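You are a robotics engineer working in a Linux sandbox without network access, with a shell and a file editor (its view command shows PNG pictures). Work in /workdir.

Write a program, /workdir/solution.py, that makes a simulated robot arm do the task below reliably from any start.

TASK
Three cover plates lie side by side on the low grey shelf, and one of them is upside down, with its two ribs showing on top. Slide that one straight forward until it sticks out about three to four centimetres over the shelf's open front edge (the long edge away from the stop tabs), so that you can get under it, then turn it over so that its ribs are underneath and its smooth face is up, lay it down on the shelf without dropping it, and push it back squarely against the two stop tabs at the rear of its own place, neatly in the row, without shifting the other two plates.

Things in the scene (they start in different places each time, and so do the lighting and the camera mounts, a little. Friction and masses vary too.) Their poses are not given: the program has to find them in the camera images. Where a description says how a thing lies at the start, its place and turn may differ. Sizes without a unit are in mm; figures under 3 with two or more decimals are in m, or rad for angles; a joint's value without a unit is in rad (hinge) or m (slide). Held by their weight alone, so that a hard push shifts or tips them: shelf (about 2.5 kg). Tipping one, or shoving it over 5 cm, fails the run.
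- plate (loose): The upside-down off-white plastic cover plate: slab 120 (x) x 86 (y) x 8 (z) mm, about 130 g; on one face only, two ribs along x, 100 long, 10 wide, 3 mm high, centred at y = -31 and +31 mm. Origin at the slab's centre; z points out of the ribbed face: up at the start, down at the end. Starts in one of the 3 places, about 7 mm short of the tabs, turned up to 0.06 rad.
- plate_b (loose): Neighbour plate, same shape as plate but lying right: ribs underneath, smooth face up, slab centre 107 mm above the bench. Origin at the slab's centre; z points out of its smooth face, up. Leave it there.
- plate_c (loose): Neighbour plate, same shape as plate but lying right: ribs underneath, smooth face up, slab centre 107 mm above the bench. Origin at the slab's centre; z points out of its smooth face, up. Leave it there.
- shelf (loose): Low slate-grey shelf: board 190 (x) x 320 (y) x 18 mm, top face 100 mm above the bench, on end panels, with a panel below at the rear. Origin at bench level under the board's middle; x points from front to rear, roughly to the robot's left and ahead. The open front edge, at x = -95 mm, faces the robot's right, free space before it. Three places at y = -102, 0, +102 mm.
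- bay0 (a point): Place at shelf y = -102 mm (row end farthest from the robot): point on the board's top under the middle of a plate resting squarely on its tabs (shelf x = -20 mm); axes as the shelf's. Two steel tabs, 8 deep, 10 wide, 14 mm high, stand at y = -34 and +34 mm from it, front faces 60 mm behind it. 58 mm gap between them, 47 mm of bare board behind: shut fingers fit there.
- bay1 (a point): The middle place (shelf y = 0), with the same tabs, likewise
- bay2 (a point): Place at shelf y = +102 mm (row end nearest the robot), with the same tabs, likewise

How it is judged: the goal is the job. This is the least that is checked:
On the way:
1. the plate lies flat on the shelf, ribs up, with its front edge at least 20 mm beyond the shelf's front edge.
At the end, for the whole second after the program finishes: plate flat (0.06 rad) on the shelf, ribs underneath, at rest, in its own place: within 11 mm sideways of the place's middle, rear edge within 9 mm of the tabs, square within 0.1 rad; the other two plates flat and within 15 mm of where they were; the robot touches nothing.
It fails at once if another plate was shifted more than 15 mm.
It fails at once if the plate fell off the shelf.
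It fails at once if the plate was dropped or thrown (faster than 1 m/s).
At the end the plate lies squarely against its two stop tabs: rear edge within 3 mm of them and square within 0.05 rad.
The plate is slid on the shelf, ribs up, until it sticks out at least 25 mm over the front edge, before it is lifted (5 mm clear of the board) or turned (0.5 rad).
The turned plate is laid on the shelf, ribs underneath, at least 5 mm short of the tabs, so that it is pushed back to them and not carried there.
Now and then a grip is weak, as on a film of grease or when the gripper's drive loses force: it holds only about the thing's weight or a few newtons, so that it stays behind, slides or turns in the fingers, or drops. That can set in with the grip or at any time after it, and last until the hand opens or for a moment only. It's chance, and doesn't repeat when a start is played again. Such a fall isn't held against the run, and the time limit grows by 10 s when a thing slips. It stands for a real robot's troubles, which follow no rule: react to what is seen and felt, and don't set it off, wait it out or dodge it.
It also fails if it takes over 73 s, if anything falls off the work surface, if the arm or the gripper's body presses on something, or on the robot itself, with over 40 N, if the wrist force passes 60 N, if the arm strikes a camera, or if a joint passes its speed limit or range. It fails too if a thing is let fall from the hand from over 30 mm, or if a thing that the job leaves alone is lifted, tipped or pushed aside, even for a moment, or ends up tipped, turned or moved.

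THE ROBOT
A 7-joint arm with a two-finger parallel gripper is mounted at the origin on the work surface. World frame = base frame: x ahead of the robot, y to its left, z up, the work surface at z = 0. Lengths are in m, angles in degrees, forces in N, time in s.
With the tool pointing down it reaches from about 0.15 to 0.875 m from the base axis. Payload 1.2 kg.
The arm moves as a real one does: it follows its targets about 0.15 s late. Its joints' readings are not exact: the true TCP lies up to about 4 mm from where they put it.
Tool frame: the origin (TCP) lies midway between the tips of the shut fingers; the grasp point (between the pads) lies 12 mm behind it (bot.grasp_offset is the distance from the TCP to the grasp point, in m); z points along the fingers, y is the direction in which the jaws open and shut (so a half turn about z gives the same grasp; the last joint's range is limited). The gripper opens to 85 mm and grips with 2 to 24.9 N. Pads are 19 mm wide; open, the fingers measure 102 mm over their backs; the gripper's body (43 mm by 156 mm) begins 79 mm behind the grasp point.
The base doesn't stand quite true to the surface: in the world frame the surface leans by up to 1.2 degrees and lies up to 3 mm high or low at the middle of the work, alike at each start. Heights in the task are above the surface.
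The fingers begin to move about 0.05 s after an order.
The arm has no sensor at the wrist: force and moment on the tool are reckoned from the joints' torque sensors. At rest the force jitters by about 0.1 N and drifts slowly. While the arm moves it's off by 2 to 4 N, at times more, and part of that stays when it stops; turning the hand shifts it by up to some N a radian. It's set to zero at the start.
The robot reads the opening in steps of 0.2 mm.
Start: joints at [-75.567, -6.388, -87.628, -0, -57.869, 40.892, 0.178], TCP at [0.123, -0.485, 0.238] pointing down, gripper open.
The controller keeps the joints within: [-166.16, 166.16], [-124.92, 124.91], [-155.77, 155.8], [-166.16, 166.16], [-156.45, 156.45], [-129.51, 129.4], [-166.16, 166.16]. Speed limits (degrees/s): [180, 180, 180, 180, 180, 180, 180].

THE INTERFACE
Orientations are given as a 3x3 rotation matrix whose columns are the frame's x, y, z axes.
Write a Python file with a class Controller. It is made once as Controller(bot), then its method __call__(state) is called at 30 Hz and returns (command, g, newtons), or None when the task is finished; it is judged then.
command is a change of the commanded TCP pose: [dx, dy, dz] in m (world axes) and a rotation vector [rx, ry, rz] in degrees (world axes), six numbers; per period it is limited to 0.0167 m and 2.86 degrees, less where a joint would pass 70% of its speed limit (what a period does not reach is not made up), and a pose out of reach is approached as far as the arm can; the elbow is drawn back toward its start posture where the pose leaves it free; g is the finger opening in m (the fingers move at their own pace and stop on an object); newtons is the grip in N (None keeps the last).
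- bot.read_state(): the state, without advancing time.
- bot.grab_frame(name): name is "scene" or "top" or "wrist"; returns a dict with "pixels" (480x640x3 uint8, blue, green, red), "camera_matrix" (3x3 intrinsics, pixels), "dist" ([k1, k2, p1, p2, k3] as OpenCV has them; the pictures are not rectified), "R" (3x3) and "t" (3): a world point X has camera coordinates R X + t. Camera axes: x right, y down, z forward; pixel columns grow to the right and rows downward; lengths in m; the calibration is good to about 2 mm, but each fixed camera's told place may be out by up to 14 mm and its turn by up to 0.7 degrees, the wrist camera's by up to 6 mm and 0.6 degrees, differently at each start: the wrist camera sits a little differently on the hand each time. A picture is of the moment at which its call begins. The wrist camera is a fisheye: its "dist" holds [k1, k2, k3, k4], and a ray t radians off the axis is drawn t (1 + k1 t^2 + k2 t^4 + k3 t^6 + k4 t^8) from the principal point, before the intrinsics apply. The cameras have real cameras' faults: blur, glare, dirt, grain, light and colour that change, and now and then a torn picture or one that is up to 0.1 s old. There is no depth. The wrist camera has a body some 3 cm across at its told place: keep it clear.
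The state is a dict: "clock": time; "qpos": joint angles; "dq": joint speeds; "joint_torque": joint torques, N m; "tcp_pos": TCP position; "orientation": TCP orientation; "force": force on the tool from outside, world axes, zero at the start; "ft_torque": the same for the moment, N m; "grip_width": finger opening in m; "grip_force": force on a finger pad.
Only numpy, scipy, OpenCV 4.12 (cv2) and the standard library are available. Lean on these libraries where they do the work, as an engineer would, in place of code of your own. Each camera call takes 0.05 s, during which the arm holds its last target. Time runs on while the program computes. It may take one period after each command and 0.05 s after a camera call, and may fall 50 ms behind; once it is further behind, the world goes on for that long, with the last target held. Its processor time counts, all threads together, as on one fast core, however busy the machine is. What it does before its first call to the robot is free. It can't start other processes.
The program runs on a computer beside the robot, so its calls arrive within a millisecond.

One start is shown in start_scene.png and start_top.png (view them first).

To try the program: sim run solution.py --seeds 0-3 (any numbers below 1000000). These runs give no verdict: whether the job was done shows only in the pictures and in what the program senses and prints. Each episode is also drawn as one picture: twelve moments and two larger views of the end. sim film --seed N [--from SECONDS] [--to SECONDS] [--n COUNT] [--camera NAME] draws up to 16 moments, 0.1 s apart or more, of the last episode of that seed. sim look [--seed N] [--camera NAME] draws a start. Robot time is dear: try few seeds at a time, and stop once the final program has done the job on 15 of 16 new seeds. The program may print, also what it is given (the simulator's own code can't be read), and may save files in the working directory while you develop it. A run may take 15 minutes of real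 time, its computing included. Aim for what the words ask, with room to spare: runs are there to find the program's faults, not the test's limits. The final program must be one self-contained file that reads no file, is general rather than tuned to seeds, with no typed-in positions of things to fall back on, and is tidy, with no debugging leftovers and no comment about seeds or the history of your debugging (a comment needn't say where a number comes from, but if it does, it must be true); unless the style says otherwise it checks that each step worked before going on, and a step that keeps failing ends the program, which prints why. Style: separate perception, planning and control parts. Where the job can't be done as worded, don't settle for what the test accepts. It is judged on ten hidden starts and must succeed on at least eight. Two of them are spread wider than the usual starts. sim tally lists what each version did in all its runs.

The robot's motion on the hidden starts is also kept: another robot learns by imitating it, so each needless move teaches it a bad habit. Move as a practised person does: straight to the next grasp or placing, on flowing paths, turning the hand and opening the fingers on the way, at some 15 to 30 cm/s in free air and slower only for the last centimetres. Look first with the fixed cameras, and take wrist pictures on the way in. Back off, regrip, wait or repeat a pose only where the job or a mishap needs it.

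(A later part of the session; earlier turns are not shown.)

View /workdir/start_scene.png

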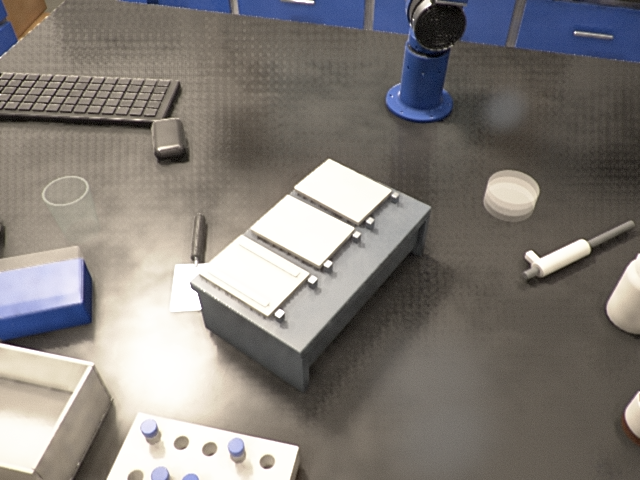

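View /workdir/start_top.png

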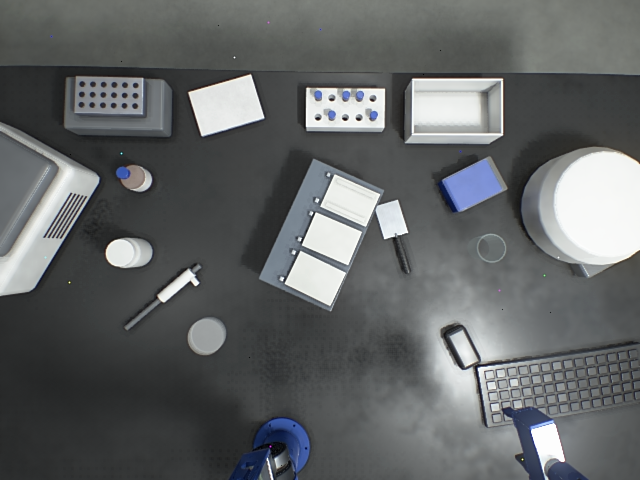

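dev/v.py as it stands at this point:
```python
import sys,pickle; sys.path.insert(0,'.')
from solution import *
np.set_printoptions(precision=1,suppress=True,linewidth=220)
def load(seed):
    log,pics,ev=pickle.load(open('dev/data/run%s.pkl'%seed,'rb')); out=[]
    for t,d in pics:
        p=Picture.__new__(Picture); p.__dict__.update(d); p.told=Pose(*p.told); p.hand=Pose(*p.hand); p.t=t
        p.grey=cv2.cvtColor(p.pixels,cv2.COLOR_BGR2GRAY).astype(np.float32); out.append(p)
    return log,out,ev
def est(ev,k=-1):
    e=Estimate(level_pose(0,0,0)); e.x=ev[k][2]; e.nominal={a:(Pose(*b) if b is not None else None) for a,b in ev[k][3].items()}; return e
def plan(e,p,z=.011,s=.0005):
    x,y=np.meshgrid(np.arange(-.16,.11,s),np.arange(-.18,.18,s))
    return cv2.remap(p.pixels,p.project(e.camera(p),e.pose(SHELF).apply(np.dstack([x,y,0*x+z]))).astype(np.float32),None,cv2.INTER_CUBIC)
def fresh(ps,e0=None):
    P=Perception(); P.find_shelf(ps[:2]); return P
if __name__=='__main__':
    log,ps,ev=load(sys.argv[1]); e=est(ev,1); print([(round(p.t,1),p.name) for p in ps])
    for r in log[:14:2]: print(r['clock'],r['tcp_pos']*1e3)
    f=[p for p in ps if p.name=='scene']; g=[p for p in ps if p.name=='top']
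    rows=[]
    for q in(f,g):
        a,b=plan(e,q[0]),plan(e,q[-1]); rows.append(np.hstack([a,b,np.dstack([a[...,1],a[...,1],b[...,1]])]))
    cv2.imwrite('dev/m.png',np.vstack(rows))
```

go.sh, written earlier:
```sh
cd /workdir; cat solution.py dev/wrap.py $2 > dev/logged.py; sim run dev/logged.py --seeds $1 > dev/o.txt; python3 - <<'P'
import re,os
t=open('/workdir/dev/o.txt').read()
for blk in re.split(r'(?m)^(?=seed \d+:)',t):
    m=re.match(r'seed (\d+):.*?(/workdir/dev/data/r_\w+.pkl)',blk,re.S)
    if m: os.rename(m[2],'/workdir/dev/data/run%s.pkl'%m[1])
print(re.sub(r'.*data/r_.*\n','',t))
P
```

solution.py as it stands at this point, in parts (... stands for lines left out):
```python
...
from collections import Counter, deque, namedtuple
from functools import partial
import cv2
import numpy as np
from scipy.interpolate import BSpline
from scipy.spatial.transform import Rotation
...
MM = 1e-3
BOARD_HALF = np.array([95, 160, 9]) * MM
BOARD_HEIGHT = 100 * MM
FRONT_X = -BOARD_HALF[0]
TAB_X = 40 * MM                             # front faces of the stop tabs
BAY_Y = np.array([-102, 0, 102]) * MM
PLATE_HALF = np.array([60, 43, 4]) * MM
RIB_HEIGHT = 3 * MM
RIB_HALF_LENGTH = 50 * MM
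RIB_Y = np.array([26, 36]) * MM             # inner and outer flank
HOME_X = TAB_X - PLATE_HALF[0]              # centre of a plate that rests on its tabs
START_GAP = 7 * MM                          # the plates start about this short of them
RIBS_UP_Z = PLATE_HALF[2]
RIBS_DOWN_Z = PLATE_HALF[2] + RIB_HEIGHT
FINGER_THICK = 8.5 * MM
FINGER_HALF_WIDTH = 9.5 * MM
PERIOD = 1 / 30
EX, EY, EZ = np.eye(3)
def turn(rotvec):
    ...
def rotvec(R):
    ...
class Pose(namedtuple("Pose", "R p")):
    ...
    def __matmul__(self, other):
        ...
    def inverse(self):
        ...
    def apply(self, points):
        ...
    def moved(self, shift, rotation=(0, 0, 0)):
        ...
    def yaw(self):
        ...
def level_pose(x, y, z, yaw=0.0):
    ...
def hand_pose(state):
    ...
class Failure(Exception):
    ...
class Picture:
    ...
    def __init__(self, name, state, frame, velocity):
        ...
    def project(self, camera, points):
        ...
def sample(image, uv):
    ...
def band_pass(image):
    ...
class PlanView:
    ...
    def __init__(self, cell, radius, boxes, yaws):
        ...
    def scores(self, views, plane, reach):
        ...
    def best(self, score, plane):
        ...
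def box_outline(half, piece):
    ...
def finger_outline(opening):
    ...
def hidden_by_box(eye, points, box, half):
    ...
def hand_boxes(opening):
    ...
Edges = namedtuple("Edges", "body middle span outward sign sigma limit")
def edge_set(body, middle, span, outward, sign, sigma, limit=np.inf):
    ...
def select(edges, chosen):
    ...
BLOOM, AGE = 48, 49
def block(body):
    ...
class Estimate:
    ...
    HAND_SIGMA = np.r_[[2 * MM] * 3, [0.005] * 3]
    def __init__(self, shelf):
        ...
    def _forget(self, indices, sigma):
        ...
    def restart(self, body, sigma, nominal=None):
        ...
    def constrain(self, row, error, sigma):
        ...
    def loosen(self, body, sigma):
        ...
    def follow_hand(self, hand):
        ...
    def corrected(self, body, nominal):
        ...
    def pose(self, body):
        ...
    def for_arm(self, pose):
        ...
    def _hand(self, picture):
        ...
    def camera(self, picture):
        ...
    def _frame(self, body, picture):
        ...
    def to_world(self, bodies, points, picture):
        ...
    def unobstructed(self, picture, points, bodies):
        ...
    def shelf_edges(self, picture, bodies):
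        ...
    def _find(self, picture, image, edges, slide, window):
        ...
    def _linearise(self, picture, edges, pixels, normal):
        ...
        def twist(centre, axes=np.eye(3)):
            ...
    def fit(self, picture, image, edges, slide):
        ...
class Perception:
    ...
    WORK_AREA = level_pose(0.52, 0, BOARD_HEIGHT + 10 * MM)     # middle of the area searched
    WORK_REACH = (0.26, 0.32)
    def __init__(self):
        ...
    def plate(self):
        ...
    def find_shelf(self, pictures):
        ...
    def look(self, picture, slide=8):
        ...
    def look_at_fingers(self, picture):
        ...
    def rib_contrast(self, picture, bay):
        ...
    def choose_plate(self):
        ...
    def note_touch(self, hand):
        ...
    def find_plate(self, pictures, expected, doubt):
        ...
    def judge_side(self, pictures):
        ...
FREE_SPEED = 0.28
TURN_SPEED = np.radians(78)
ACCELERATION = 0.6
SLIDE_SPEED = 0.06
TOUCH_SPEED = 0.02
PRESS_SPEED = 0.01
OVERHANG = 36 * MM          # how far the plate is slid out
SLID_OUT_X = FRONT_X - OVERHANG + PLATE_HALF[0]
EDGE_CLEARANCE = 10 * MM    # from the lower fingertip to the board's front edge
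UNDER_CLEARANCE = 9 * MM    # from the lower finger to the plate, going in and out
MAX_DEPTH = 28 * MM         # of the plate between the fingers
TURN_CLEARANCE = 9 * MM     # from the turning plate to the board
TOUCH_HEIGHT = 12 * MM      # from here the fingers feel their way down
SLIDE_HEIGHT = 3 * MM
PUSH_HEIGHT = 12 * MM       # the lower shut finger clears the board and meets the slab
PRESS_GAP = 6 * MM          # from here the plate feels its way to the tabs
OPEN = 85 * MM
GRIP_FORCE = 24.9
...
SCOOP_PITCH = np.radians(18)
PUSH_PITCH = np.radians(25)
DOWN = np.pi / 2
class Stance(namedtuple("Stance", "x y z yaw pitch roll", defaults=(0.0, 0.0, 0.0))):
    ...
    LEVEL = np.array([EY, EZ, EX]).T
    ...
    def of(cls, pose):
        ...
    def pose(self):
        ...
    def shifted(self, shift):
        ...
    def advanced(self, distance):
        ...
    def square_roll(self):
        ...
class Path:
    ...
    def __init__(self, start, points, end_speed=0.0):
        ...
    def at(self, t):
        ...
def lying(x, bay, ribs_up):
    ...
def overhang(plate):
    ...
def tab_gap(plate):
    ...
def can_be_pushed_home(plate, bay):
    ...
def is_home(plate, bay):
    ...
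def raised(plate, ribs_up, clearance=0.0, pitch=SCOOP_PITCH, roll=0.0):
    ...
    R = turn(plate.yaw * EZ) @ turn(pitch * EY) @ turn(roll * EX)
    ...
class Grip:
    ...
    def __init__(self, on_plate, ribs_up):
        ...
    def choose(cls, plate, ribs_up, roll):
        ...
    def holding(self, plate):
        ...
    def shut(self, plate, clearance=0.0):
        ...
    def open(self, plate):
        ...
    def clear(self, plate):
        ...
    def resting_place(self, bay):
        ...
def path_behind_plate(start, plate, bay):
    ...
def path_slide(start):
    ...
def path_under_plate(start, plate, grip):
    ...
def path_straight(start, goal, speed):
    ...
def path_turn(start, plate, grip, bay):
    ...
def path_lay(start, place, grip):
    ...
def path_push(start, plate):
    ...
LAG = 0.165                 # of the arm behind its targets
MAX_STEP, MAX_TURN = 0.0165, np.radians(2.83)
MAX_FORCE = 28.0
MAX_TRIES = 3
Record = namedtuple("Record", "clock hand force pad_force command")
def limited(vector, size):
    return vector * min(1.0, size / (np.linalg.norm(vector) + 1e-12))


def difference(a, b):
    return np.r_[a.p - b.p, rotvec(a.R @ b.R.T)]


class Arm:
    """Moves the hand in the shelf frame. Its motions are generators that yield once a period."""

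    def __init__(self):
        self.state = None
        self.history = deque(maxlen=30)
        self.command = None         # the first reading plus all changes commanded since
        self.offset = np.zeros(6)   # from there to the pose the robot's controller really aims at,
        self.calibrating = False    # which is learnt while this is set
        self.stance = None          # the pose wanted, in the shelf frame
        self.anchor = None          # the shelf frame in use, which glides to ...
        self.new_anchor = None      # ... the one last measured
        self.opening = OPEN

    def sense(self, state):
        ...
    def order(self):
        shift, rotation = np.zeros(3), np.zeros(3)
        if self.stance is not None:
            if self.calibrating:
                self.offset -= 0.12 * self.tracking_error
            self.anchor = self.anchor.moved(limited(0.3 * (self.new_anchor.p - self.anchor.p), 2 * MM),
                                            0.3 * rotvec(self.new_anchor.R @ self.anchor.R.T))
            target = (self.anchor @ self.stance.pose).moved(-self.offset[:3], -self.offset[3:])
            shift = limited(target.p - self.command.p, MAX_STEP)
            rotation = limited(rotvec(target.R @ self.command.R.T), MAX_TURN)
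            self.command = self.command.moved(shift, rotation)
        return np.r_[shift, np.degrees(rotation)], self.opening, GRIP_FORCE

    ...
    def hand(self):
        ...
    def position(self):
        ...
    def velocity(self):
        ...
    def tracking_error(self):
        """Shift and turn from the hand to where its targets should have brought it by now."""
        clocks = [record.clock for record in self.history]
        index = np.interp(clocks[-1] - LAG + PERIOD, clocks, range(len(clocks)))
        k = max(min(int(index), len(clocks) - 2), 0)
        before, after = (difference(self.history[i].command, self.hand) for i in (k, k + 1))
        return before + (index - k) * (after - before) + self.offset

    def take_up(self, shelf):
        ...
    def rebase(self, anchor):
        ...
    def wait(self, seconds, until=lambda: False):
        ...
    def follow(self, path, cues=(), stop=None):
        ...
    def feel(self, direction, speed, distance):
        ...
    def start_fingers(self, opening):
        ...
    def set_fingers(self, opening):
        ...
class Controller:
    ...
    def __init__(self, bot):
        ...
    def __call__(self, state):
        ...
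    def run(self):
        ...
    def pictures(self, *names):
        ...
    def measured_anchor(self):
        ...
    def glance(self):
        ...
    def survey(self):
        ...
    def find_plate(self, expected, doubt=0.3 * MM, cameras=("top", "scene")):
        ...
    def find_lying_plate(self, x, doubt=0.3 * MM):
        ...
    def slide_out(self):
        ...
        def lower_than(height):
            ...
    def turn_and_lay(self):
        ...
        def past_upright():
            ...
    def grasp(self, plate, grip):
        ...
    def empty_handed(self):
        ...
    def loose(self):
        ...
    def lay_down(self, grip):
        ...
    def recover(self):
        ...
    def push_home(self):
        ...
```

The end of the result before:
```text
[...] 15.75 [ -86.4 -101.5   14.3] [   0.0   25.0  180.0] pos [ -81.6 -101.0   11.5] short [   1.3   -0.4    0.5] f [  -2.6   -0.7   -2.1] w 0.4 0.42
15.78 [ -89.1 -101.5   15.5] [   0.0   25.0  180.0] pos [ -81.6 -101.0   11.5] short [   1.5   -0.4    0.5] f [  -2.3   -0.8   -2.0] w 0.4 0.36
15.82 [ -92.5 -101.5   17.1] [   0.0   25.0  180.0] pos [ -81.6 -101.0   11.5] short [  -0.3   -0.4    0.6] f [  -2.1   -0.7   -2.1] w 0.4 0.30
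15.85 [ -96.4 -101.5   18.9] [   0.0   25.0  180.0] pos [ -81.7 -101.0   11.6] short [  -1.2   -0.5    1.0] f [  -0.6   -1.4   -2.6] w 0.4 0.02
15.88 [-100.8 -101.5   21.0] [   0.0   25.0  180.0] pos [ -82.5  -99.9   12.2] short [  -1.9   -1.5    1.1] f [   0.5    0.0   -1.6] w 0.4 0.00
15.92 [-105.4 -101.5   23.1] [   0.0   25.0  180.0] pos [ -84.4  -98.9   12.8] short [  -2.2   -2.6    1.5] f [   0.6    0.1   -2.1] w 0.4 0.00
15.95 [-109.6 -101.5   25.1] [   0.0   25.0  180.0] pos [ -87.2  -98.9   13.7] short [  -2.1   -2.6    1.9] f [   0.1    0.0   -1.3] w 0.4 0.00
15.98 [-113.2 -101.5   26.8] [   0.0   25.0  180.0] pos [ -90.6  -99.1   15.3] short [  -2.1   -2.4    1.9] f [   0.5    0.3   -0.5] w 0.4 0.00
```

```bash
cd /workdir && cat > dev/yaw.py <<'E'
import sys; sys.path.insert(0,'dev')
from v import *
ims=[]
for s in sys.argv[1:]:
    log,ps,ev=load(s); e=est(ev,-3); S=e.pose(SHELF)
    rs=[r for r in log if abs(np.degrees(r['stance'][4])-25)<.01 and -.12<r['pos'][0]<-.083 and r['grip_force']>.05]
    r=rs[len(rs)//2]; h=Pose(np.array(r['orientation']),np.array(r['tcp_pos']))
    st=Stance.of(S.inverse()@h); 
    r2=[r for r in log if 5.2<r['clock']<5.6][0]; R=S.R.T@np.array(r2['orientation'])
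    print(s,'push ypr',np.round(np.degrees(st[3:]),2),'slide yaw %.2f'%np.degrees(np.arctan2(-R[0,0],R[1,0])),'hand err',np.round(np.degrees(e.x[45:48]),2),'shelf tilt',np.degrees(S.R[:2,2]), 'plates',[round(np.degrees(e.pose(b).yaw),2) for b in range(3)])
    b=int(np.argmax([e.pose(b).p[0] for b in range(3)]))
    row=[]
    for n in('scene','top'):
        p=[p for p in ps if p.name==n][-1]; k=.0003
        x,y=np.meshgrid(np.arange(-.1,.065,k),np.arange(-.06,.06,k)+BAY_Y[b])
        im=cv2.remap(p.pixels,p.project(e.camera(p),S.apply(np.dstack([x,y,0*x+.011]))).astype(np.float32),None,cv2.INTER_CUBIC)
        for X in(-.08,.04): im[::4,int((X+.1)/k)]=(0,0,255)
        for Y in(-.043,.043): im[int((Y+.06)/k),::4]=(0,0,255)
        row.append(im)
    ims.append(np.hstack(row))
cv2.imwrite('dev/m.png',np.vstack(ims[:4]))
E
python3 dev/yaw.py 200 201 202 203 109 6 8 3 1 113
```

View /workdir/dev/m.png

```text
200 push ypr [  1.2  25.1 181.4] slide yaw 0.05 hand err [-0.  -0.1  0.2] shelf tilt [-0.4 -0.9] plates [np.float64(1.32), np.float64(1.4), np.float64(0.34)]
201 push ypr [  1.2  25.1 181.4] slide yaw -0.23 hand err [-0.  -0.2  0.1] shelf tilt [-0.2 -0.8] plates [np.float64(-0.82), np.float64(1.01), np.float64(0.34)]
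202 push ypr [  1.2  25.  181.5] slide yaw -0.26 hand err [-0.1 -0.2  0.1] shelf tilt [ 0.1 -0.4] plates [np.float64(1.46), np.float64(0.19), np.float64(0.31)]
203 push ypr [  0.8  25.2 181.3] slide yaw -0.46 hand err [ 0.1 -0.1  0.4] shelf tilt [-0.6 -1. ] plates [np.float64(0.41), np.float64(-0.69), np.float64(1.06)]
109 push ypr [  0.9  25.1 181.3] slide yaw -0.54 hand err [ 0.  -0.1  0.3] shelf tilt [ 0.  -0.7] plates [np.float64(-0.16), np.float64(1.37), np.float64(-0.67)]
6 push ypr [  1.   25.1 181.3] slide yaw -0.37 hand err [-0.  -0.1  0.2] shelf tilt [-0.5 -1.1] plates [np.float64(0.96), np.float64(1.11), np.float64(1.77)]
8 push ypr [-0.3 25.2  0.8] slide yaw -0.27 hand err [ 0.1 -0.2  0.2] shelf tilt [-0.1 -0.6] plates [np.float64(-0.19), np.float64(0.26), np.float64(0.49)]
3 push ypr [  0.9  25.  181.3] slide yaw -0.51 hand err [-0.  -0.1  0.2] shelf tilt [-0.6 -0.4] plates [np.float64(-0.11), np.float64(1.39), np.float64(0.95)]
1 push ypr [  1.   24.9 181.2] slide yaw -0.04 hand err [ 0.  -0.1  0.2] shelf tilt [-0.2 -1. ] plates [np.float64(1.14), np.float64(0.88), np.float64(-0.28)]
113 push ypr [  1.2  25.1 181.4] slide yaw -0.33 hand err [ 0.  -0.2  0.1] shelf tilt [-0.4 -0.9] plates [np.float64(-1.56), np.float64(0.25), np.float64(0.74)]
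```

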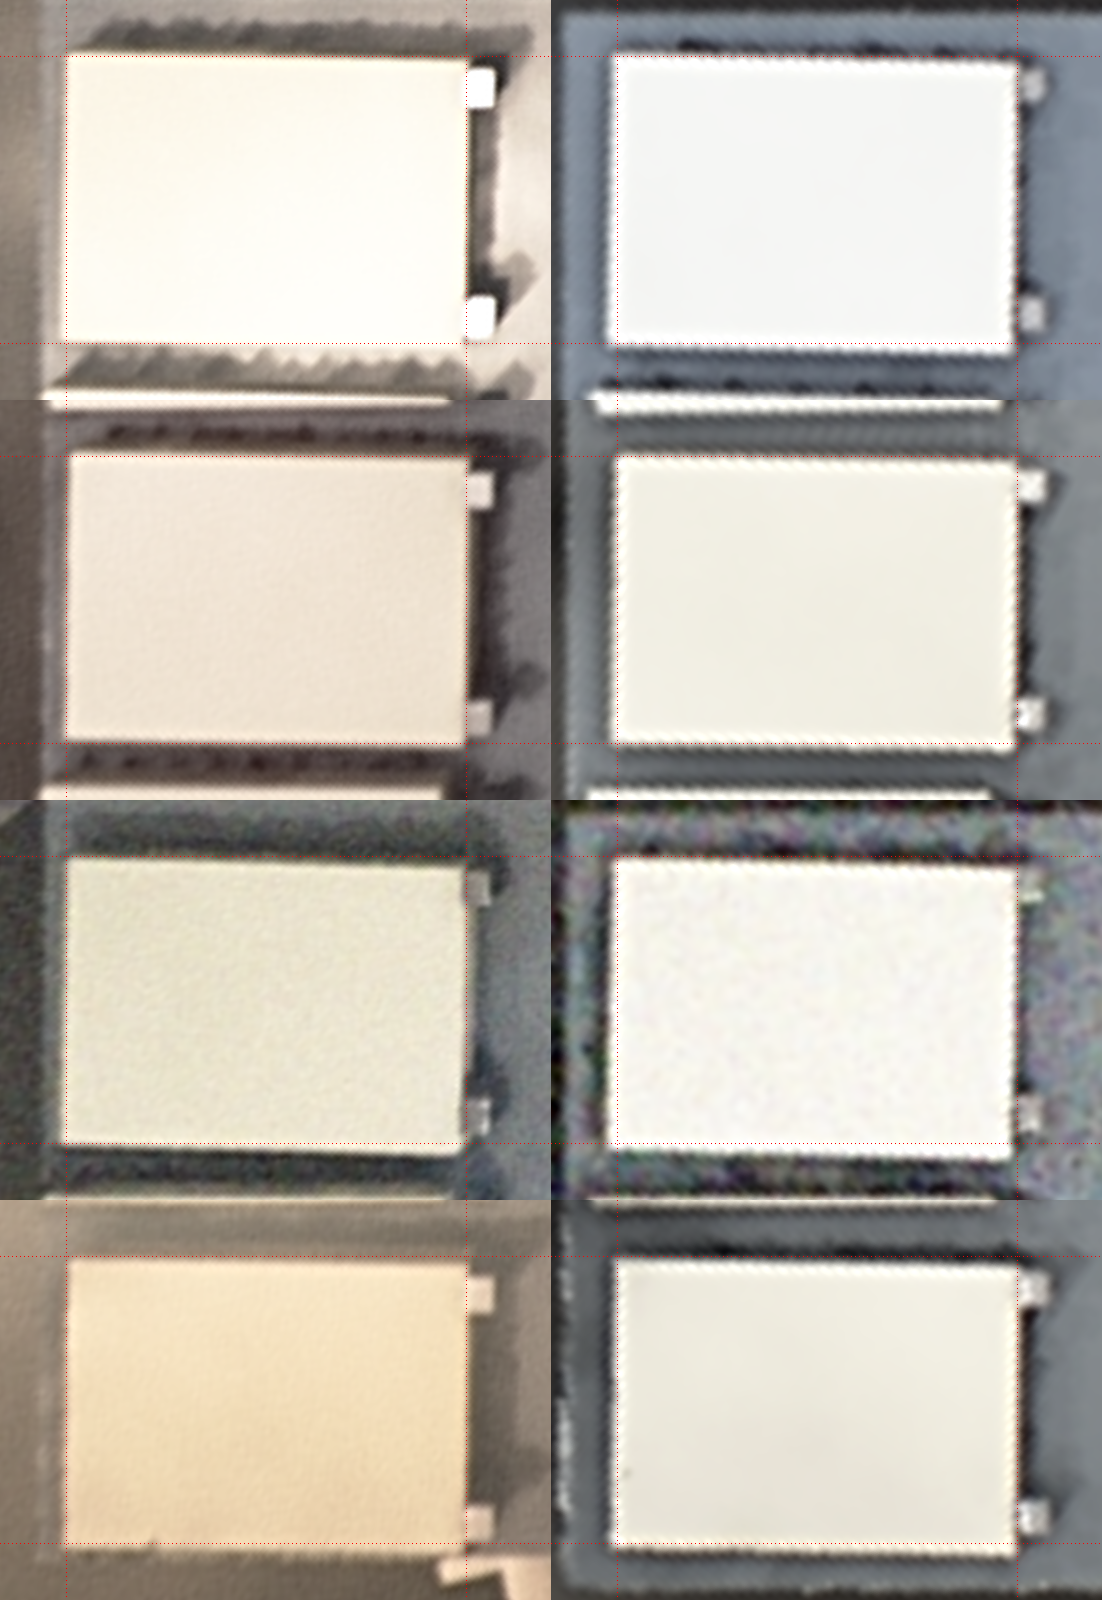

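```bash
cd /workdir && cat > dev/rot.py <<'E'
import sys; sys.path.insert(0,'dev')
from v import *
np.set_printoptions(formatter={'float':lambda v:'%6.2f'%v})
for s in sys.argv[1:]:
    log,ps,ev=load(s)
    k=[i for i,v in enumerate(ev) if v[1]=='wrist']
    e=est(ev,k[-1]); A=e.for_arm(level_pose(0,0,0))
    print(s, 'first', [np.degrees(rotvec(np.array(r['orientation'])@np.array(log[0]['orientation']).T)) for r in log[:6:2]])
    for i in range(8,len(log)):
        r=log[i]
        if abs(r['stance'][3:]-log[i-8]['stance'][3:]).max()<2e-3 and i%8==0:
            W=A.R@Stance(*r['stance']).pose.R; H=np.array(r['orientation'])
            print('%5.2f'%r['clock'],np.degrees(r['stance'][3:]),'shelf',np.degrees(A.R.T@rotvec(H@W.T)),'tool',np.degrees(rotvec(W.T@H)),'short',r['short']*1e3)
E
python3 dev/rot.py 200 203 8
```

```text
200 first [array([  0.00,   0.00,   0.00]), array([ -0.03,  -0.01,   0.00]), array([ -0.37,  -0.12,   0.02])]
 3.86 [  0.00  90.00   0.00] shelf [ -0.56   0.11   0.18] tool [  0.11  -0.56  -0.18] short [ -0.70   2.66  -0.98]
 4.17 [  0.00  90.00   0.00] shelf [ -0.20   0.21   0.04] tool [  0.21  -0.20  -0.04] short [  0.28   1.19   0.56]
 4.44 [  0.00  90.00   0.00] shelf [ -0.11   0.24  -0.01] tool [  0.24  -0.11   0.01] short [  0.62   0.65   0.41]
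 4.71 [  0.00  90.00   0.00] shelf [ -0.09   0.24   0.08] tool [  0.24  -0.09  -0.08] short [ -0.04  -0.00   0.25]
 4.97 [  0.00  90.00   0.00] shelf [ -0.09   0.25   0.12] tool [  0.25  -0.09  -0.12] short [ -0.30  -0.09   0.39]
 5.24 [  0.00  90.00   0.00] shelf [  0.05   0.24   0.21] tool [  0.24   0.05  -0.21] short [ -1.57  -1.65   3.27]
 5.51 [  0.00  90.00   0.00] shelf [ -0.09   0.17   0.14] tool [  0.17  -0.09  -0.14] short [ -0.85  -0.68   0.94]
 5.78 [  0.00  90.00   0.00] shelf [ -0.14   0.17   0.17] tool [  0.17  -0.14  -0.17] short [ -0.64  -0.35   0.28]
 6.14 [  0.00  89.97  -0.00] shelf [ -0.17   0.20   0.16] tool [  0.20  -0.17  -0.16] short [ -0.55  -0.25   0.42]
 8.06 [  0.41  18.00  -0.14] shelf [  0.48   0.17  -0.27] tool [  0.17  -0.11   0.54] short [ -1.59  -0.61  -0.15]
 8.32 [  0.41  18.00  -0.14] shelf [  0.61   0.06  -0.37] tool [  0.05  -0.17   0.69] short [ -0.27  -0.62  -0.00]
 8.59 [  0.41  18.00  -0.14] shelf [  1.03  -0.09  -0.48] tool [ -0.09  -0.14   1.13] short [ -1.85  -2.11   4.07]
 8.86 [  0.41  18.00  -0.14] shelf [  0.90  -0.01  -0.53] tool [ -0.01  -0.23   1.02] short [ -0.63  -0.88   1.41]
12.16 [  0.53  18.00 180.16] shelf [  0.99   0.06   0.69] tool [ -0.06  -0.96   0.73] short [ -0.19  -0.05   0.15]
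12.43 [  0.53  18.00 180.16] shelf [  0.89   0.11   0.76] tool [ -0.11  -0.99   0.61] short [ -0.30   0.39  -1.92]
12.69 [  0.53  18.00 180.16] shelf [  0.87   0.06   0.92] tool [ -0.06  -1.14   0.55] short [ -0.32   0.25  -0.99]
12.96 [  0.53  18.00 180.16] shelf [  1.00   0.02   0.88] tool [ -0.02  -1.14   0.68] short [ -0.30  -0.27  -0.43]
13.22 [  0.53  18.00 180.16] shelf [  1.10  -0.06   0.81] tool [  0.06  -1.11   0.80] short [ -0.60  -0.68   0.52]
13.49 [  0.53  18.00 180.16] shelf [  1.33  -0.08   0.76] tool [  0.09  -1.13   1.03] short [ -2.06  -1.16   3.13]
14.66 [  0.00  25.00 180.00] shelf [  1.11   0.05   0.82] tool [ -0.05  -1.21   0.66] short [ -0.40  -0.61   0.35]
14.93 [  0.00  25.00 180.00] shelf [  1.12   0.02   0.77] tool [ -0.02  -1.17   0.69] short [ -0.15  -0.49   0.36]
15.19 [  0.00  25.00 180.00] shelf [  1.12   0.01   0.76] tool [ -0.01  -1.17   0.69] short [ -0.04  -0.47   0.33]
15.46 [  0.00  25.00 180.00] shelf [  1.12   0.02   0.75] tool [ -0.02  -1.15   0.70] short [ -0.33  -0.39   0.37]
15.72 [  0.00  25.00 180.00] shelf [  1.12   0.02   0.74] tool [ -0.02  -1.15   0.70] short [ -0.36  -0.37   0.36]
15.99 [  0.00  25.00 180.00] shelf [  1.13   0.02   0.67] tool [ -0.02  -1.09   0.74] short [  1.52  -0.23   0.34]
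16.26 [  0.00  25.00 180.00] shelf [  1.35  -0.06   0.84] tool [  0.06  -1.33   0.87] short [ -2.16  -2.35   1.91]
203 first [array([  0.00,   0.00,   0.00]), array([ -0.03,  -0.01,  -0.00]), array([ -0.33,  -0.14,   0.02])]
 4.19 [  0.00  90.00   0.00] shelf [ -0.05   0.20   0.20] tool [  0.20  -0.05  -0.20] short [ -0.88   1.07   0.45]
 4.51 [  0.00  90.00   0.00] shelf [ -0.31  -0.13  -0.06] tool [ -0.13  -0.31   0.06] short [ -0.49   1.34   0.11]
 4.78 [  0.00  90.00   0.00] shelf [ -0.27  -0.09  -0.12] tool [ -0.09  -0.27   0.12] short [  0.21   0.76  -0.53]
 5.04 [  0.00  90.00   0.00] shelf [ -0.29  -0.09  -0.03] tool [ -0.09  -0.29   0.03] short [ -0.23   0.48  -2.20]
 5.31 [  0.00  90.00   0.00] shelf [ -0.02   0.03   0.10] tool [  0.03  -0.02  -0.10] short [ -0.27  -1.30   3.20]
 5.58 [  0.00  90.00   0.00] shelf [ -0.03   0.02   0.15] tool [  0.02  -0.03  -0.15] short [ -0.59  -0.95   1.72]
 5.84 [  0.00  90.00   0.00] shelf [ -0.06  -0.03   0.27] tool [ -0.03  -0.06  -0.27] short [ -0.35  -0.57   0.96]
 6.11 [  0.00  90.00   0.00] shelf [ -0.07  -0.02   0.09] tool [ -0.02  -0.07  -0.09] short [ -1.05  -0.43   0.81]
 8.12 [  0.42  18.00  -0.14] shelf [  0.43   0.43  -0.40] tool [  0.43  -0.24   0.54] short [  0.68   0.04   1.10]
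 8.39 [  0.42  18.00  -0.14] shelf [  0.62   0.17  -0.37] tool [  0.17  -0.16   0.71] short [  0.56  -0.81   1.02]
 8.66 [  0.42  18.00  -0.14] shelf [  1.02   0.04  -0.47] tool [  0.03  -0.13   1.11] short [ -0.93  -2.48   3.44]
 8.93 [  0.42  18.00  -0.14] shelf [  0.81   0.03  -0.47] tool [  0.02  -0.20   0.91] short [ -0.73  -1.29   2.21]
12.76 [  1.37  18.00 180.42] shelf [  1.03  -0.01   0.89] tool [  0.03  -1.17   0.70] short [ -0.29  -0.66  -0.36]
13.03 [  1.37  18.00 180.42] shelf [  1.06   0.10   0.84] tool [ -0.09  -1.12   0.75] short [  0.00  -0.70   0.87]
13.29 [  1.37  18.00 180.42] shelf [  1.19  -0.02   0.87] tool [  0.04  -1.19   0.86] short [ -0.37  -1.04   0.92]
13.56 [  1.37  18.00 180.42] shelf [  1.40  -0.05   0.88] tool [  0.07  -1.27   1.06] short [  0.16  -2.75   1.95]
13.82 [  1.37  18.00 180.42] shelf [  1.30  -0.05   0.67] tool [  0.07  -1.04   1.02] short [ -2.38  -1.36   2.62]
14.72 [  0.00  25.00 180.00] shelf [  1.14   0.04   0.89] tool [ -0.04  -1.29   0.66] short [ -0.08  -1.00   0.63]
14.99 [  0.00  25.00 180.00] shelf [  1.16   0.08   0.79] tool [ -0.08  -1.21   0.72] short [  0.13  -0.74   0.94]
15.26 [  0.00  25.00 180.00] shelf [  1.17   0.07   0.76] tool [ -0.07  -1.18   0.73] short [  0.23  -0.65   0.95]
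15.53 [  0.00  25.00 180.00] shelf [  1.17   0.06   0.76] tool [ -0.06  -1.18   0.73] short [  0.40  -0.69   0.93]
15.79 [  0.00  25.00 180.00] shelf [  1.14   0.10   0.70] tool [ -0.10  -1.12   0.74] short [ -0.01  -0.32   1.09]
16.06 [  0.00  25.00 180.00] shelf [  1.16   0.09   0.73] tool [ -0.09  -1.15   0.74] short [ -0.04  -0.50   1.07]
16.32 [  0.00  25.00 180.00] shelf [  1.20   0.07   0.74] tool [ -0.07  -1.18   0.77] short [  0.37  -0.72   1.06]
16.59 [  0.00  25.00 180.00] shelf [  1.25  -0.06   0.93] tool [  0.06  -1.37   0.74] short [ -0.62  -2.17   0.17]
16.86 [  0.00  25.00 180.00] shelf [  1.37  -0.03   0.80] tool [  0.03  -1.31   0.90] short [ -2.87  -2.54   3.01]
8 first [array([  0.00,   0.00,   0.00]), array([ -0.05,  -0.01,  -0.00]), array([ -0.39,  -0.15,   0.02])]
 3.55 [  0.00  90.00   0.00] shelf [ -0.84  -0.09   0.23] tool [ -0.09  -0.84  -0.23] short [ -0.69   3.33  -4.80]
 3.87 [  0.00  90.00   0.00] shelf [ -0.32   0.12   0.04] tool [  0.12  -0.32  -0.04] short [  0.32   1.00  -0.38]
 4.13 [  0.00  90.00   0.00] shelf [ -0.25   0.14  -0.10] tool [  0.14  -0.25   0.10] short [  0.39   0.29   0.26]
 4.40 [  0.00  90.00   0.00] shelf [ -0.26   0.14  -0.14] tool [  0.14  -0.26   0.14] short [  0.43   0.21   0.32]
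 4.67 [  0.00  90.00   0.00] shelf [ -0.25   0.14  -0.08] tool [  0.14  -0.25   0.08] short [ -0.03  -0.06   0.18]
 4.93 [  0.00  90.00   0.00] shelf [ -0.25   0.12  -0.00] tool [  0.12  -0.25   0.00] short [ -0.29  -0.10   1.38]
 5.20 [  0.00  90.00   0.00] shelf [ -0.10   0.15  -0.05] tool [  0.15  -0.10   0.05] short [ -1.58  -1.08   2.63]
 5.47 [  0.00  90.00   0.00] shelf [ -0.24   0.10  -0.05] tool [  0.10  -0.24   0.05] short [ -0.85  -0.41   0.66]
 5.73 [  0.00  90.00   0.00] shelf [ -0.28   0.11   0.03] tool [  0.11  -0.28  -0.03] short [ -0.61  -0.25   0.21]
 6.10 [  0.00  89.97  -0.00] shelf [ -0.30   0.15   0.01] tool [  0.15  -0.30  -0.01] short [ -0.51  -0.17   0.39]
 8.02 [  0.11  18.00  -0.04] shelf [  0.52   0.18  -0.25] tool [  0.17  -0.08   0.57] short [ -2.04  -0.26  -0.21]
 8.28 [  0.11  18.00  -0.04] shelf [  0.65   0.03  -0.36] tool [  0.03  -0.14   0.73] short [ -0.50  -0.46   0.24]
 8.55 [  0.11  18.00  -0.04] shelf [  0.98  -0.17  -0.50] tool [ -0.17  -0.17   1.09] short [ -2.20  -1.56   3.84]
 8.82 [  0.11  18.00  -0.04] shelf [  0.87  -0.04  -0.54] tool [ -0.04  -0.25   0.99] short [ -0.72  -0.58   1.06]
10.95 [  0.06  10.46 120.86] shelf [  0.64   0.52   0.55] tool [  0.29  -0.78   0.53] short [  0.97  -0.52  -2.94]
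11.22 [  0.06  10.46 120.86] shelf [  0.87   0.64   0.57] tool [  0.29  -0.92   0.75] short [ -0.75  -0.09  -1.08]
11.48 [  0.06  10.46 120.86] shelf [  0.89   0.61   0.24] tool [  0.03  -0.73   0.84] short [  0.21   0.27   0.38]
11.95 [  0.06  10.46 120.86] shelf [  0.93   0.56   0.72] tool [  0.46  -0.93   0.78] short [ -2.36  -0.67   0.17]
12.22 [  0.06  10.46 120.86] shelf [  0.92   0.56   0.67] tool [  0.43  -0.90   0.79] short [ -1.68  -0.60   0.14]
12.48 [  0.06  10.46 120.86] shelf [  0.91   0.57   0.55] tool [  0.31  -0.85   0.80] short [ -0.68  -0.37   0.21]
14.35 [ 11.71  17.57 176.03] shelf [  1.19   0.13   0.83] tool [  0.19  -1.14   0.88] short [  0.65  -0.18   1.51]
14.62 [ 11.71  17.57 176.03] shelf [  1.27   0.10   0.82] tool [  0.24  -1.15   0.96] short [ -1.83  -1.50   2.82]
14.88 [ 11.71  17.57 176.03] shelf [  0.75   0.05   0.92] tool [  0.18  -1.09   0.43] short [ -0.84  -0.63   0.67]
18.72 [ 16.41  17.31   5.01] shelf [  0.33  -0.07  -0.31] tool [ -0.18  -0.19   0.37] short [ -1.22  -0.42  -0.53]
18.98 [ 16.41  17.31   5.01] shelf [  0.39   0.11  -0.38] tool [ -0.03  -0.24   0.50] short [  0.72   0.65  -1.76]
19.25 [ 16.41  17.31   5.01] shelf [  0.55   0.07  -0.44] tool [ -0.11  -0.25   0.65] short [ -0.23   0.18  -0.11]
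19.52 [ 16.41  17.31   5.01] shelf [  0.78  -0.06  -0.35] tool [ -0.29  -0.09   0.80] short [ -1.73  -1.17   0.75]
20.95 [  0.00  25.00   0.00] shelf [  0.55   0.02  -0.19] tool [  0.02   0.06   0.58] short [ -2.58  -0.41   0.46]
21.22 [  0.00  25.00   0.00] shelf [  0.55   0.02  -0.34] tool [  0.02  -0.07   0.64] short [ -1.20  -0.50   0.32]
21.48 [  0.00  25.00   0.00] shelf [  0.55   0.02  -0.45] tool [  0.02  -0.17   0.69] short [ -0.26  -0.31   0.26]
21.75 [  0.00  25.00   0.00] shelf [  0.55   0.02  -0.48] tool [  0.02  -0.21   0.70] short [ -0.16  -0.19   0.23]
22.02 [  0.00  25.00   0.00] shelf [  0.55   0.01  -0.47] tool [  0.01  -0.20   0.69] short [ -0.33  -0.22   0.19]
22.28 [  0.00  25.00   0.00] shelf [  0.55   0.02  -0.61] tool [  0.02  -0.32   0.76] short [  1.30   0.05   0.20]
22.55 [  0.00  25.00   0.00] shelf [  0.55   0.05  -0.72] tool [  0.05  -0.42   0.81] short [  3.85   0.14   0.21]
22.82 [  0.00  25.00   0.00] shelf [  0.59  -0.04  -0.06] tool [ -0.04   0.20   0.56] short [ -5.31  -2.03  -0.17]
```

```bash
cd /workdir && python3 - <<'E'
s=open('solution.py').read()
def rep(a,b):
    global s
    assert s.count(a)==1,a
    s=s.replace(a,b)
rep('''        self.offset = np.zeros(6)   # from there to the pose the robot's controller really aims at,
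        self.calibrating = False    # which is learnt while this is set
''','''        self.offset = np.zeros(6)   # from there to the pose the robot's controller really aims at:
                                    # a shift in world axes and a turn in tool axes
        self.calibrating = False    # the offset is learnt while this is set
''')
rep('''                self.offset -= 0.12 * self.tracking_error
''','''                error = self.tracking_error
                self.offset -= 0.12 * np.r_[error[:3], self.hand.R.T @ error[3:]]
''')
rep('''            target = (self.anchor @ self.stance.pose).moved(-self.offset[:3], -self.offset[3:])
''','''            target = offset_by(self.anchor @ self.stance.pose, -self.offset)
''')
rep('''        before, after = (difference(self.history[i].command, self.hand) for i in (k, k + 1))
        return before + (index - k) * (after - before) + self.offset
''','''        before, after = (difference(offset_by(self.history[i].command, self.offset), self.hand)
                         for i in (k, k + 1))
        return before + (index - k) * (after - before)
''')
rep('''class Arm:
''','''def offset_by(pose, offset):
    return pose.moved(offset[:3], pose.R @ offset[3:])


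class Arm:
''')
open('solution.py','w').write(s)
E
bash dev/go.sh 204-207; python3 dev/yaw.py 204 205 206 207
```

View /workdir/dev/m.png

```text
seed 204: ran (18.32 s, 0.08 s of it while the program computed)
  peaks (forces smoothed over 0.04 s; joint_speed as a share of its limit): {'wrist_N': 7.36, 'joint_speed': 0.55}
  printed:
     0.00 shelf [600.3  13.8  98.7] 59.8 bay 2 [0.4 0.  6.3] [-7.1 -0.8  7.  -0.3] [-7.1  1.3  7.  -0.3] [-8.7  0.3  4.   0.5]
     4.82 feel True [ 47.7 102.1   2.7]
     5.98 plate True [-50.7  -0.1   4.    0.6] overhang 35.7
     8.90 grasp None w 7.9 f 24.9 [ 0.   0.4 -1.3] [-0.4  0.5 -0.4] [ -55.     1.5 -124.2   61.5  -61.6   37.3  -41.5]
    11.90 plate True [-54.3  -2.3  32.5  -0.9] overhang 36.3
    13.67 plate True [-51.2   1.9   7.    0.2] overhang 36.2
          side [-0.0, -0.2] False
    16.20 feel True [-77.9 103.9  11.6]
    16.77 plate True [-0.3  1.3  6.9 -0. ] overhang -14.7
    Done: the plate lies smooth face up against its tabs.
    16.77 end [-6.2 -0.9  7.4 -0.3] [-6.5  1.3  7.2 -0.3] [-0.4  1.5  6.9 -0.1] shelf [598.3  15.9 101.1]
seed 205: ran (18.36 s, 0.16 s of it while the program computed)
  peaks (forces smoothed over 0.04 s; joint_speed as a share of its limit): {'wrist_N': 7.48, 'joint_speed': 0.52}
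  printed:
     0.00 shelf [520.5  -9.7 100.2] 55.4 bay 1 [0.2 5.5 0. ] [-9.2  1.8  7.   1.4] [-9.1 -1.9  4.  -2.6] [-8.8  2.5  7.   0.4]
     4.76 feel True [47.5 -2.1  1.5]
     5.92 plate True [-51.   -5.6   4.    0.5] overhang 36.0
     8.84 grasp None w 7.9 f 24.8 [ 0.3  0.6 -1.4] [ 0.7 -0.  -1.2] [ -60.6    7.6 -117.6   60.7  -60.7   39.3  -41.3]
    11.84 plate True [-54.3  -3.1  32.2  -1.2] overhang 36.3
    13.61 plate True [-52.    1.3   7.    0.9] overhang 37.0
          side [-0.1, -0.0] False
    16.24 feel True [-78.    0.5  11.6]
    16.81 plate True [-0.9  0.2  6.9 -0.1] overhang -14.1
    Done: the plate lies smooth face up against its tabs.
    16.81 end [-8.7  1.9  7.2  1.5] [-0.9  0.2  6.9 -0.1] [-8.5  2.1  7.   0.3] shelf [521.8 -11.8 101.1]
seed 206: ran (18.45 s, 0.08 s of it while the program computed)
  peaks (forces smoothed over 0.04 s; joint_speed as a share of its limit): {'wrist_N': 6.58, 'joint_speed': 0.53}
  printed:
     0.00 shelf [584.5  71.2  97.8] 58.1 bay 1 [0.5 7.  0. ] [-8.2  1.6  7.   1.4] [-7.3 -2.   4.   2.4] [-7.3 -0.9  7.   0.3]
     5.02 feel True [49.9 -1.9  2.7]
     6.22 plate True [-50.9  -0.7   4.    0.5] overhang 35.9
     9.13 grasp None w 7.9 f 24.9 [ 0.4  0.9 -1.5] [ 0.9  0.9 -1.4] [ -46.9    8.2 -117.7   67.5  -57.    34.6  -38.1]
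    12.13 plate True [-53.1  -0.2  32.8  -0.6] overhang 35.1
    13.87 plate True [-52.3   1.2   7.    0.8] overhang 37.3
          side [0.4, -0.3] False
    16.33 feel True [-78.7   0.8  11.5]
    16.90 plate True [-0.4 -0.4  7.   0.3] overhang -14.6
    Done: the plate lies smooth face up against its tabs.
    16.90 end [-7.2  1.3  7.3  1.4] [-0.5 -0.4  7.1  0.3] [-7.2 -1.2  7.3  0.4] shelf [592.9  67.5 101.5]
seed 207: ran (18.32 s, 0.09 s of it while the program computed)
  peaks (forces smoothed over 0.04 s; joint_speed as a share of its limit): {'wrist_N': 6.33, 'joint_speed': 0.54}
  printed:
     0.00 shelf [534.1  11.3  99.8] 67.0 bay 2 [0.  0.  5.7] [-9.5  0.9  7.   0.8] [-7.8 -0.2  7.   0.3] [-7.   0.9  4.   1.5]
     4.69 feel True [ 49.4 102.5   1.6]
     5.89 plate True [-51.4   2.6   4.    0.2] overhang 36.4
     8.81 grasp None w 7.9 f 24.8 [ 0.3  0.5 -0.8] [-1.  -1.8 -4.6] [ -58.8    4.7 -119.9   54.4  -64.5   42.5  -45.4]
    11.81 plate True [-54.7   3.5  32.3   4.5] overhang 36.5
    13.71 plate True [-51.2   2.4   7.1   0.7] overhang 36.2
          side [-0.2, 0.2] False
    16.21 feel True [-78.5 104.   11.7]
    16.77 plate True [-0.3  2.4  7.   0.1] overhang -14.7
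    Done: the plate lies smooth face up against its tabs.
    16.77 end [-8.4  1.5  7.3  1. ] [-7.  -0.   7.2  0.4] [-0.3  2.4  7.   0.1] shelf [546.4  12.1 101.4]
seed 204 drawn, picture: /workdir/pics/film_41_204.png
seed 205 drawn, picture: /workdir/pics/film_41_205.png
seed 206 drawn, picture: /workdir/pics/film_41_206.png
seed 207 drawn, picture: /workdir/pics/film_41_207.png
4 run

204 push ypr [ -0.2  25.1 179.9] slide yaw -0.22 hand err [ 0.1 -0.   0.1] shelf tilt [-0.3 -1.1] plates [np.float64(-0.29), np.float64(-0.26), np.float64(-0.05)]
205 push ypr [ -0.1  25.1 180. ] slide yaw -0.34 hand err [ 0.1 -0.1  0.1] shelf tilt [-0.2 -1.1] plates [np.float64(1.41), np.float64(-0.06), np.float64(0.35)]
206 push ypr [ -0.1  25.  179.9] slide yaw -0.11 hand err [ 0.  -0.   0.1] shelf tilt [-0.3 -0.9] plates [np.float64(1.48), np.float64(0.3), np.float64(0.43)]
207 push ypr [ -0.1  25.  180.1] slide yaw -0.16 hand err [-0.1 -0.2  0.1] shelf tilt [-0.4 -0.9] plates [np.float64(1.09), np.float64(0.4), np.float64(0.12)]
```

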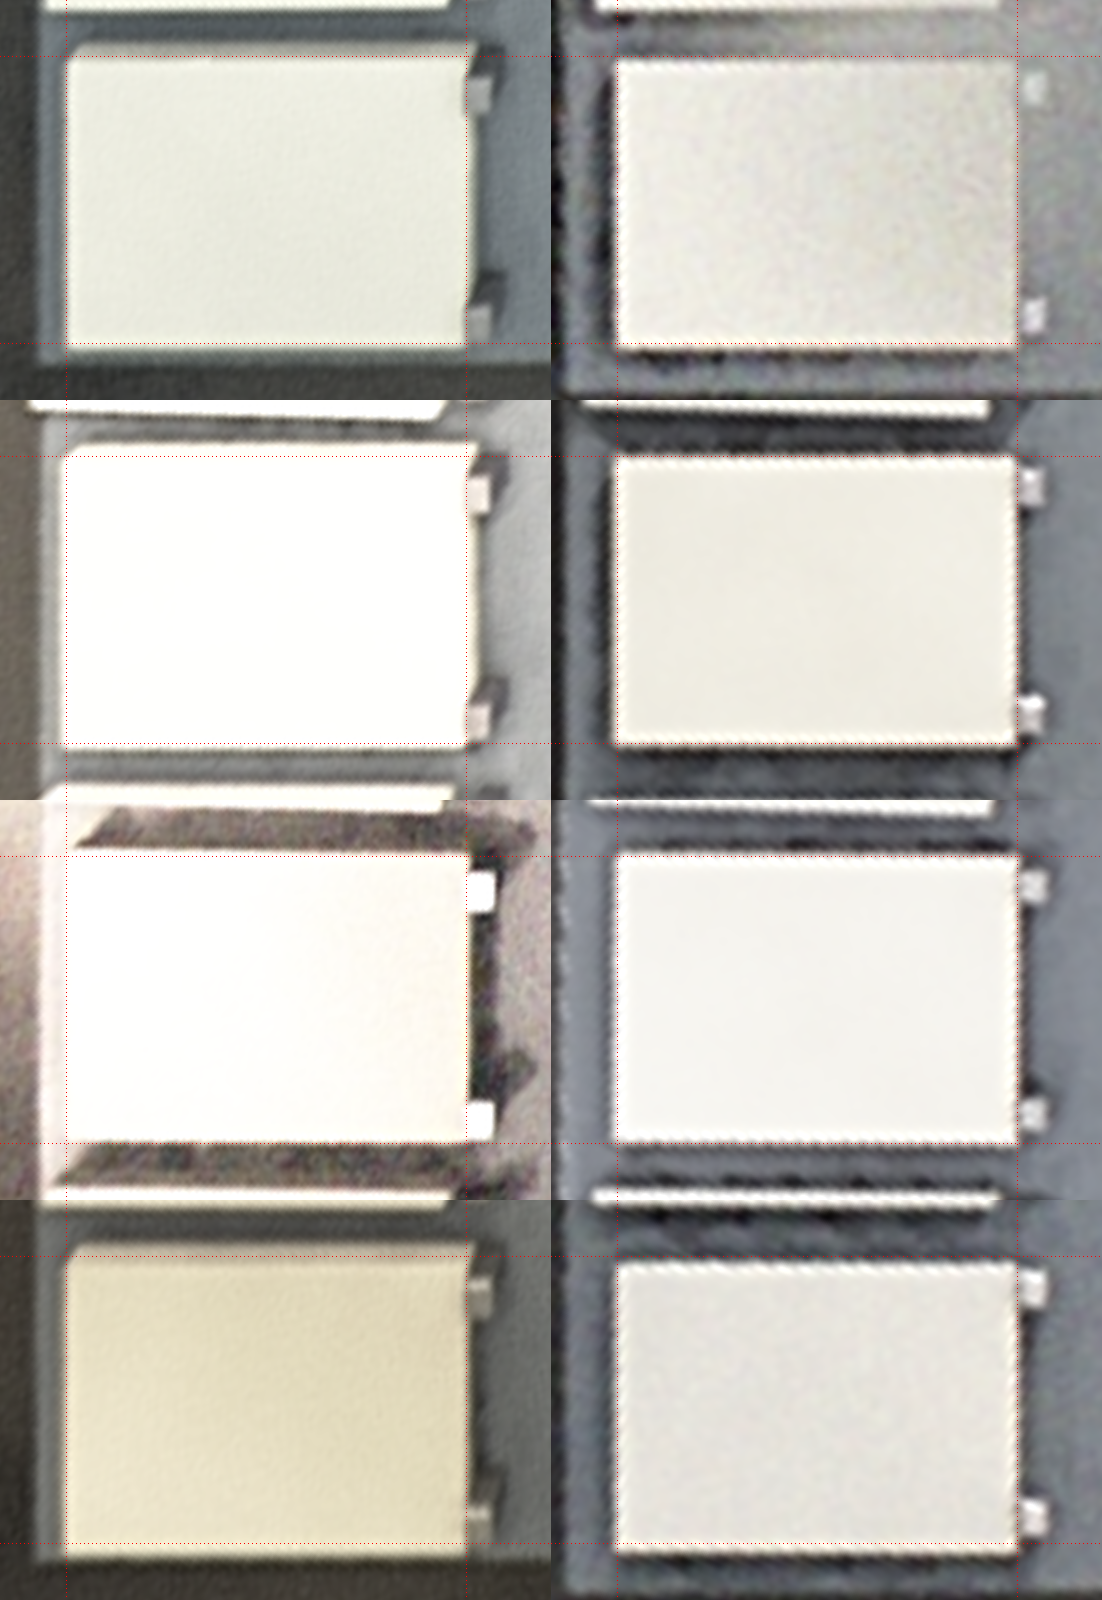

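```bash
cd /workdir && python3 - <<'E'
import re,ast,collections
s=open('solution.py').read(); t=ast.parse(s)
names=collections.Counter(re.findall(r'[A-Za-z_]\w*',s))
defs={n.name for n in ast.walk(t) if isinstance(n,(ast.FunctionDef,ast.ClassDef))}|{n.id for n in ast.walk(t) if isinstance(n,ast.Name)}|{n.attr for n in ast.walk(t) if isinstance(n,ast.Attribute) and isinstance(n.ctx,ast.Store)}|{a.arg for n in ast.walk(t) if isinstance(n,ast.arguments) for a in n.args}
print('once:',[d for d in defs if names[d]==1]); print(max(map(len,s.splitlines())),len(s.splitlines()))
print(re.findall(r'.*(?:seed|debug|open\(["\']).*',s))
E
sim run solution.py --seeds 208-211
```

```text
once: ['__matmul__', 'tuple', 'StopIteration', 'Controller', '__call__', 'map', 'Exception', 'list']
110 1165
[]
seed 208: ran (18.67 s, 0.08 s of it while the program computed)
  peaks (forces smoothed over 0.04 s; joint_speed as a share of its limit): {'wrist_N': 6.78, 'joint_speed': 0.59}
  printed:
    Done: the plate lies smooth face up against its tabs.
seed 209: ran (18.42 s, 0.1 s of it while the program computed)
  peaks (forces smoothed over 0.04 s; joint_speed as a share of its limit): {'wrist_N': 4.86, 'joint_speed': 0.56}
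  printed:
    Done: the plate lies smooth face up against its tabs.
seed 210: ran (17.89 s, 0.11 s of it while the program computed)
  peaks (forces smoothed over 0.04 s; joint_speed as a share of its limit): {'wrist_N': 6.39, 'joint_speed': 0.49}
  printed:
    Done: the plate lies smooth face up against its tabs.
seed 211: ran (17.97 s, 0.05 s of it while the program computed)
  peaks (forces smoothed over 0.04 s; joint_speed as a share of its limit): {'wrist_N': 2.63, 'joint_speed': 0.46}
  printed:
    Done: the plate lies smooth face up against its tabs.
seed 208 drawn, picture: /workdir/pics/film_45_208.png
seed 209 drawn, picture: /workdir/pics/film_45_209.png
seed 210 drawn, picture: /workdir/pics/film_45_210.png
seed 211 drawn, picture: /workdir/pics/film_45_211.png
4 run
```

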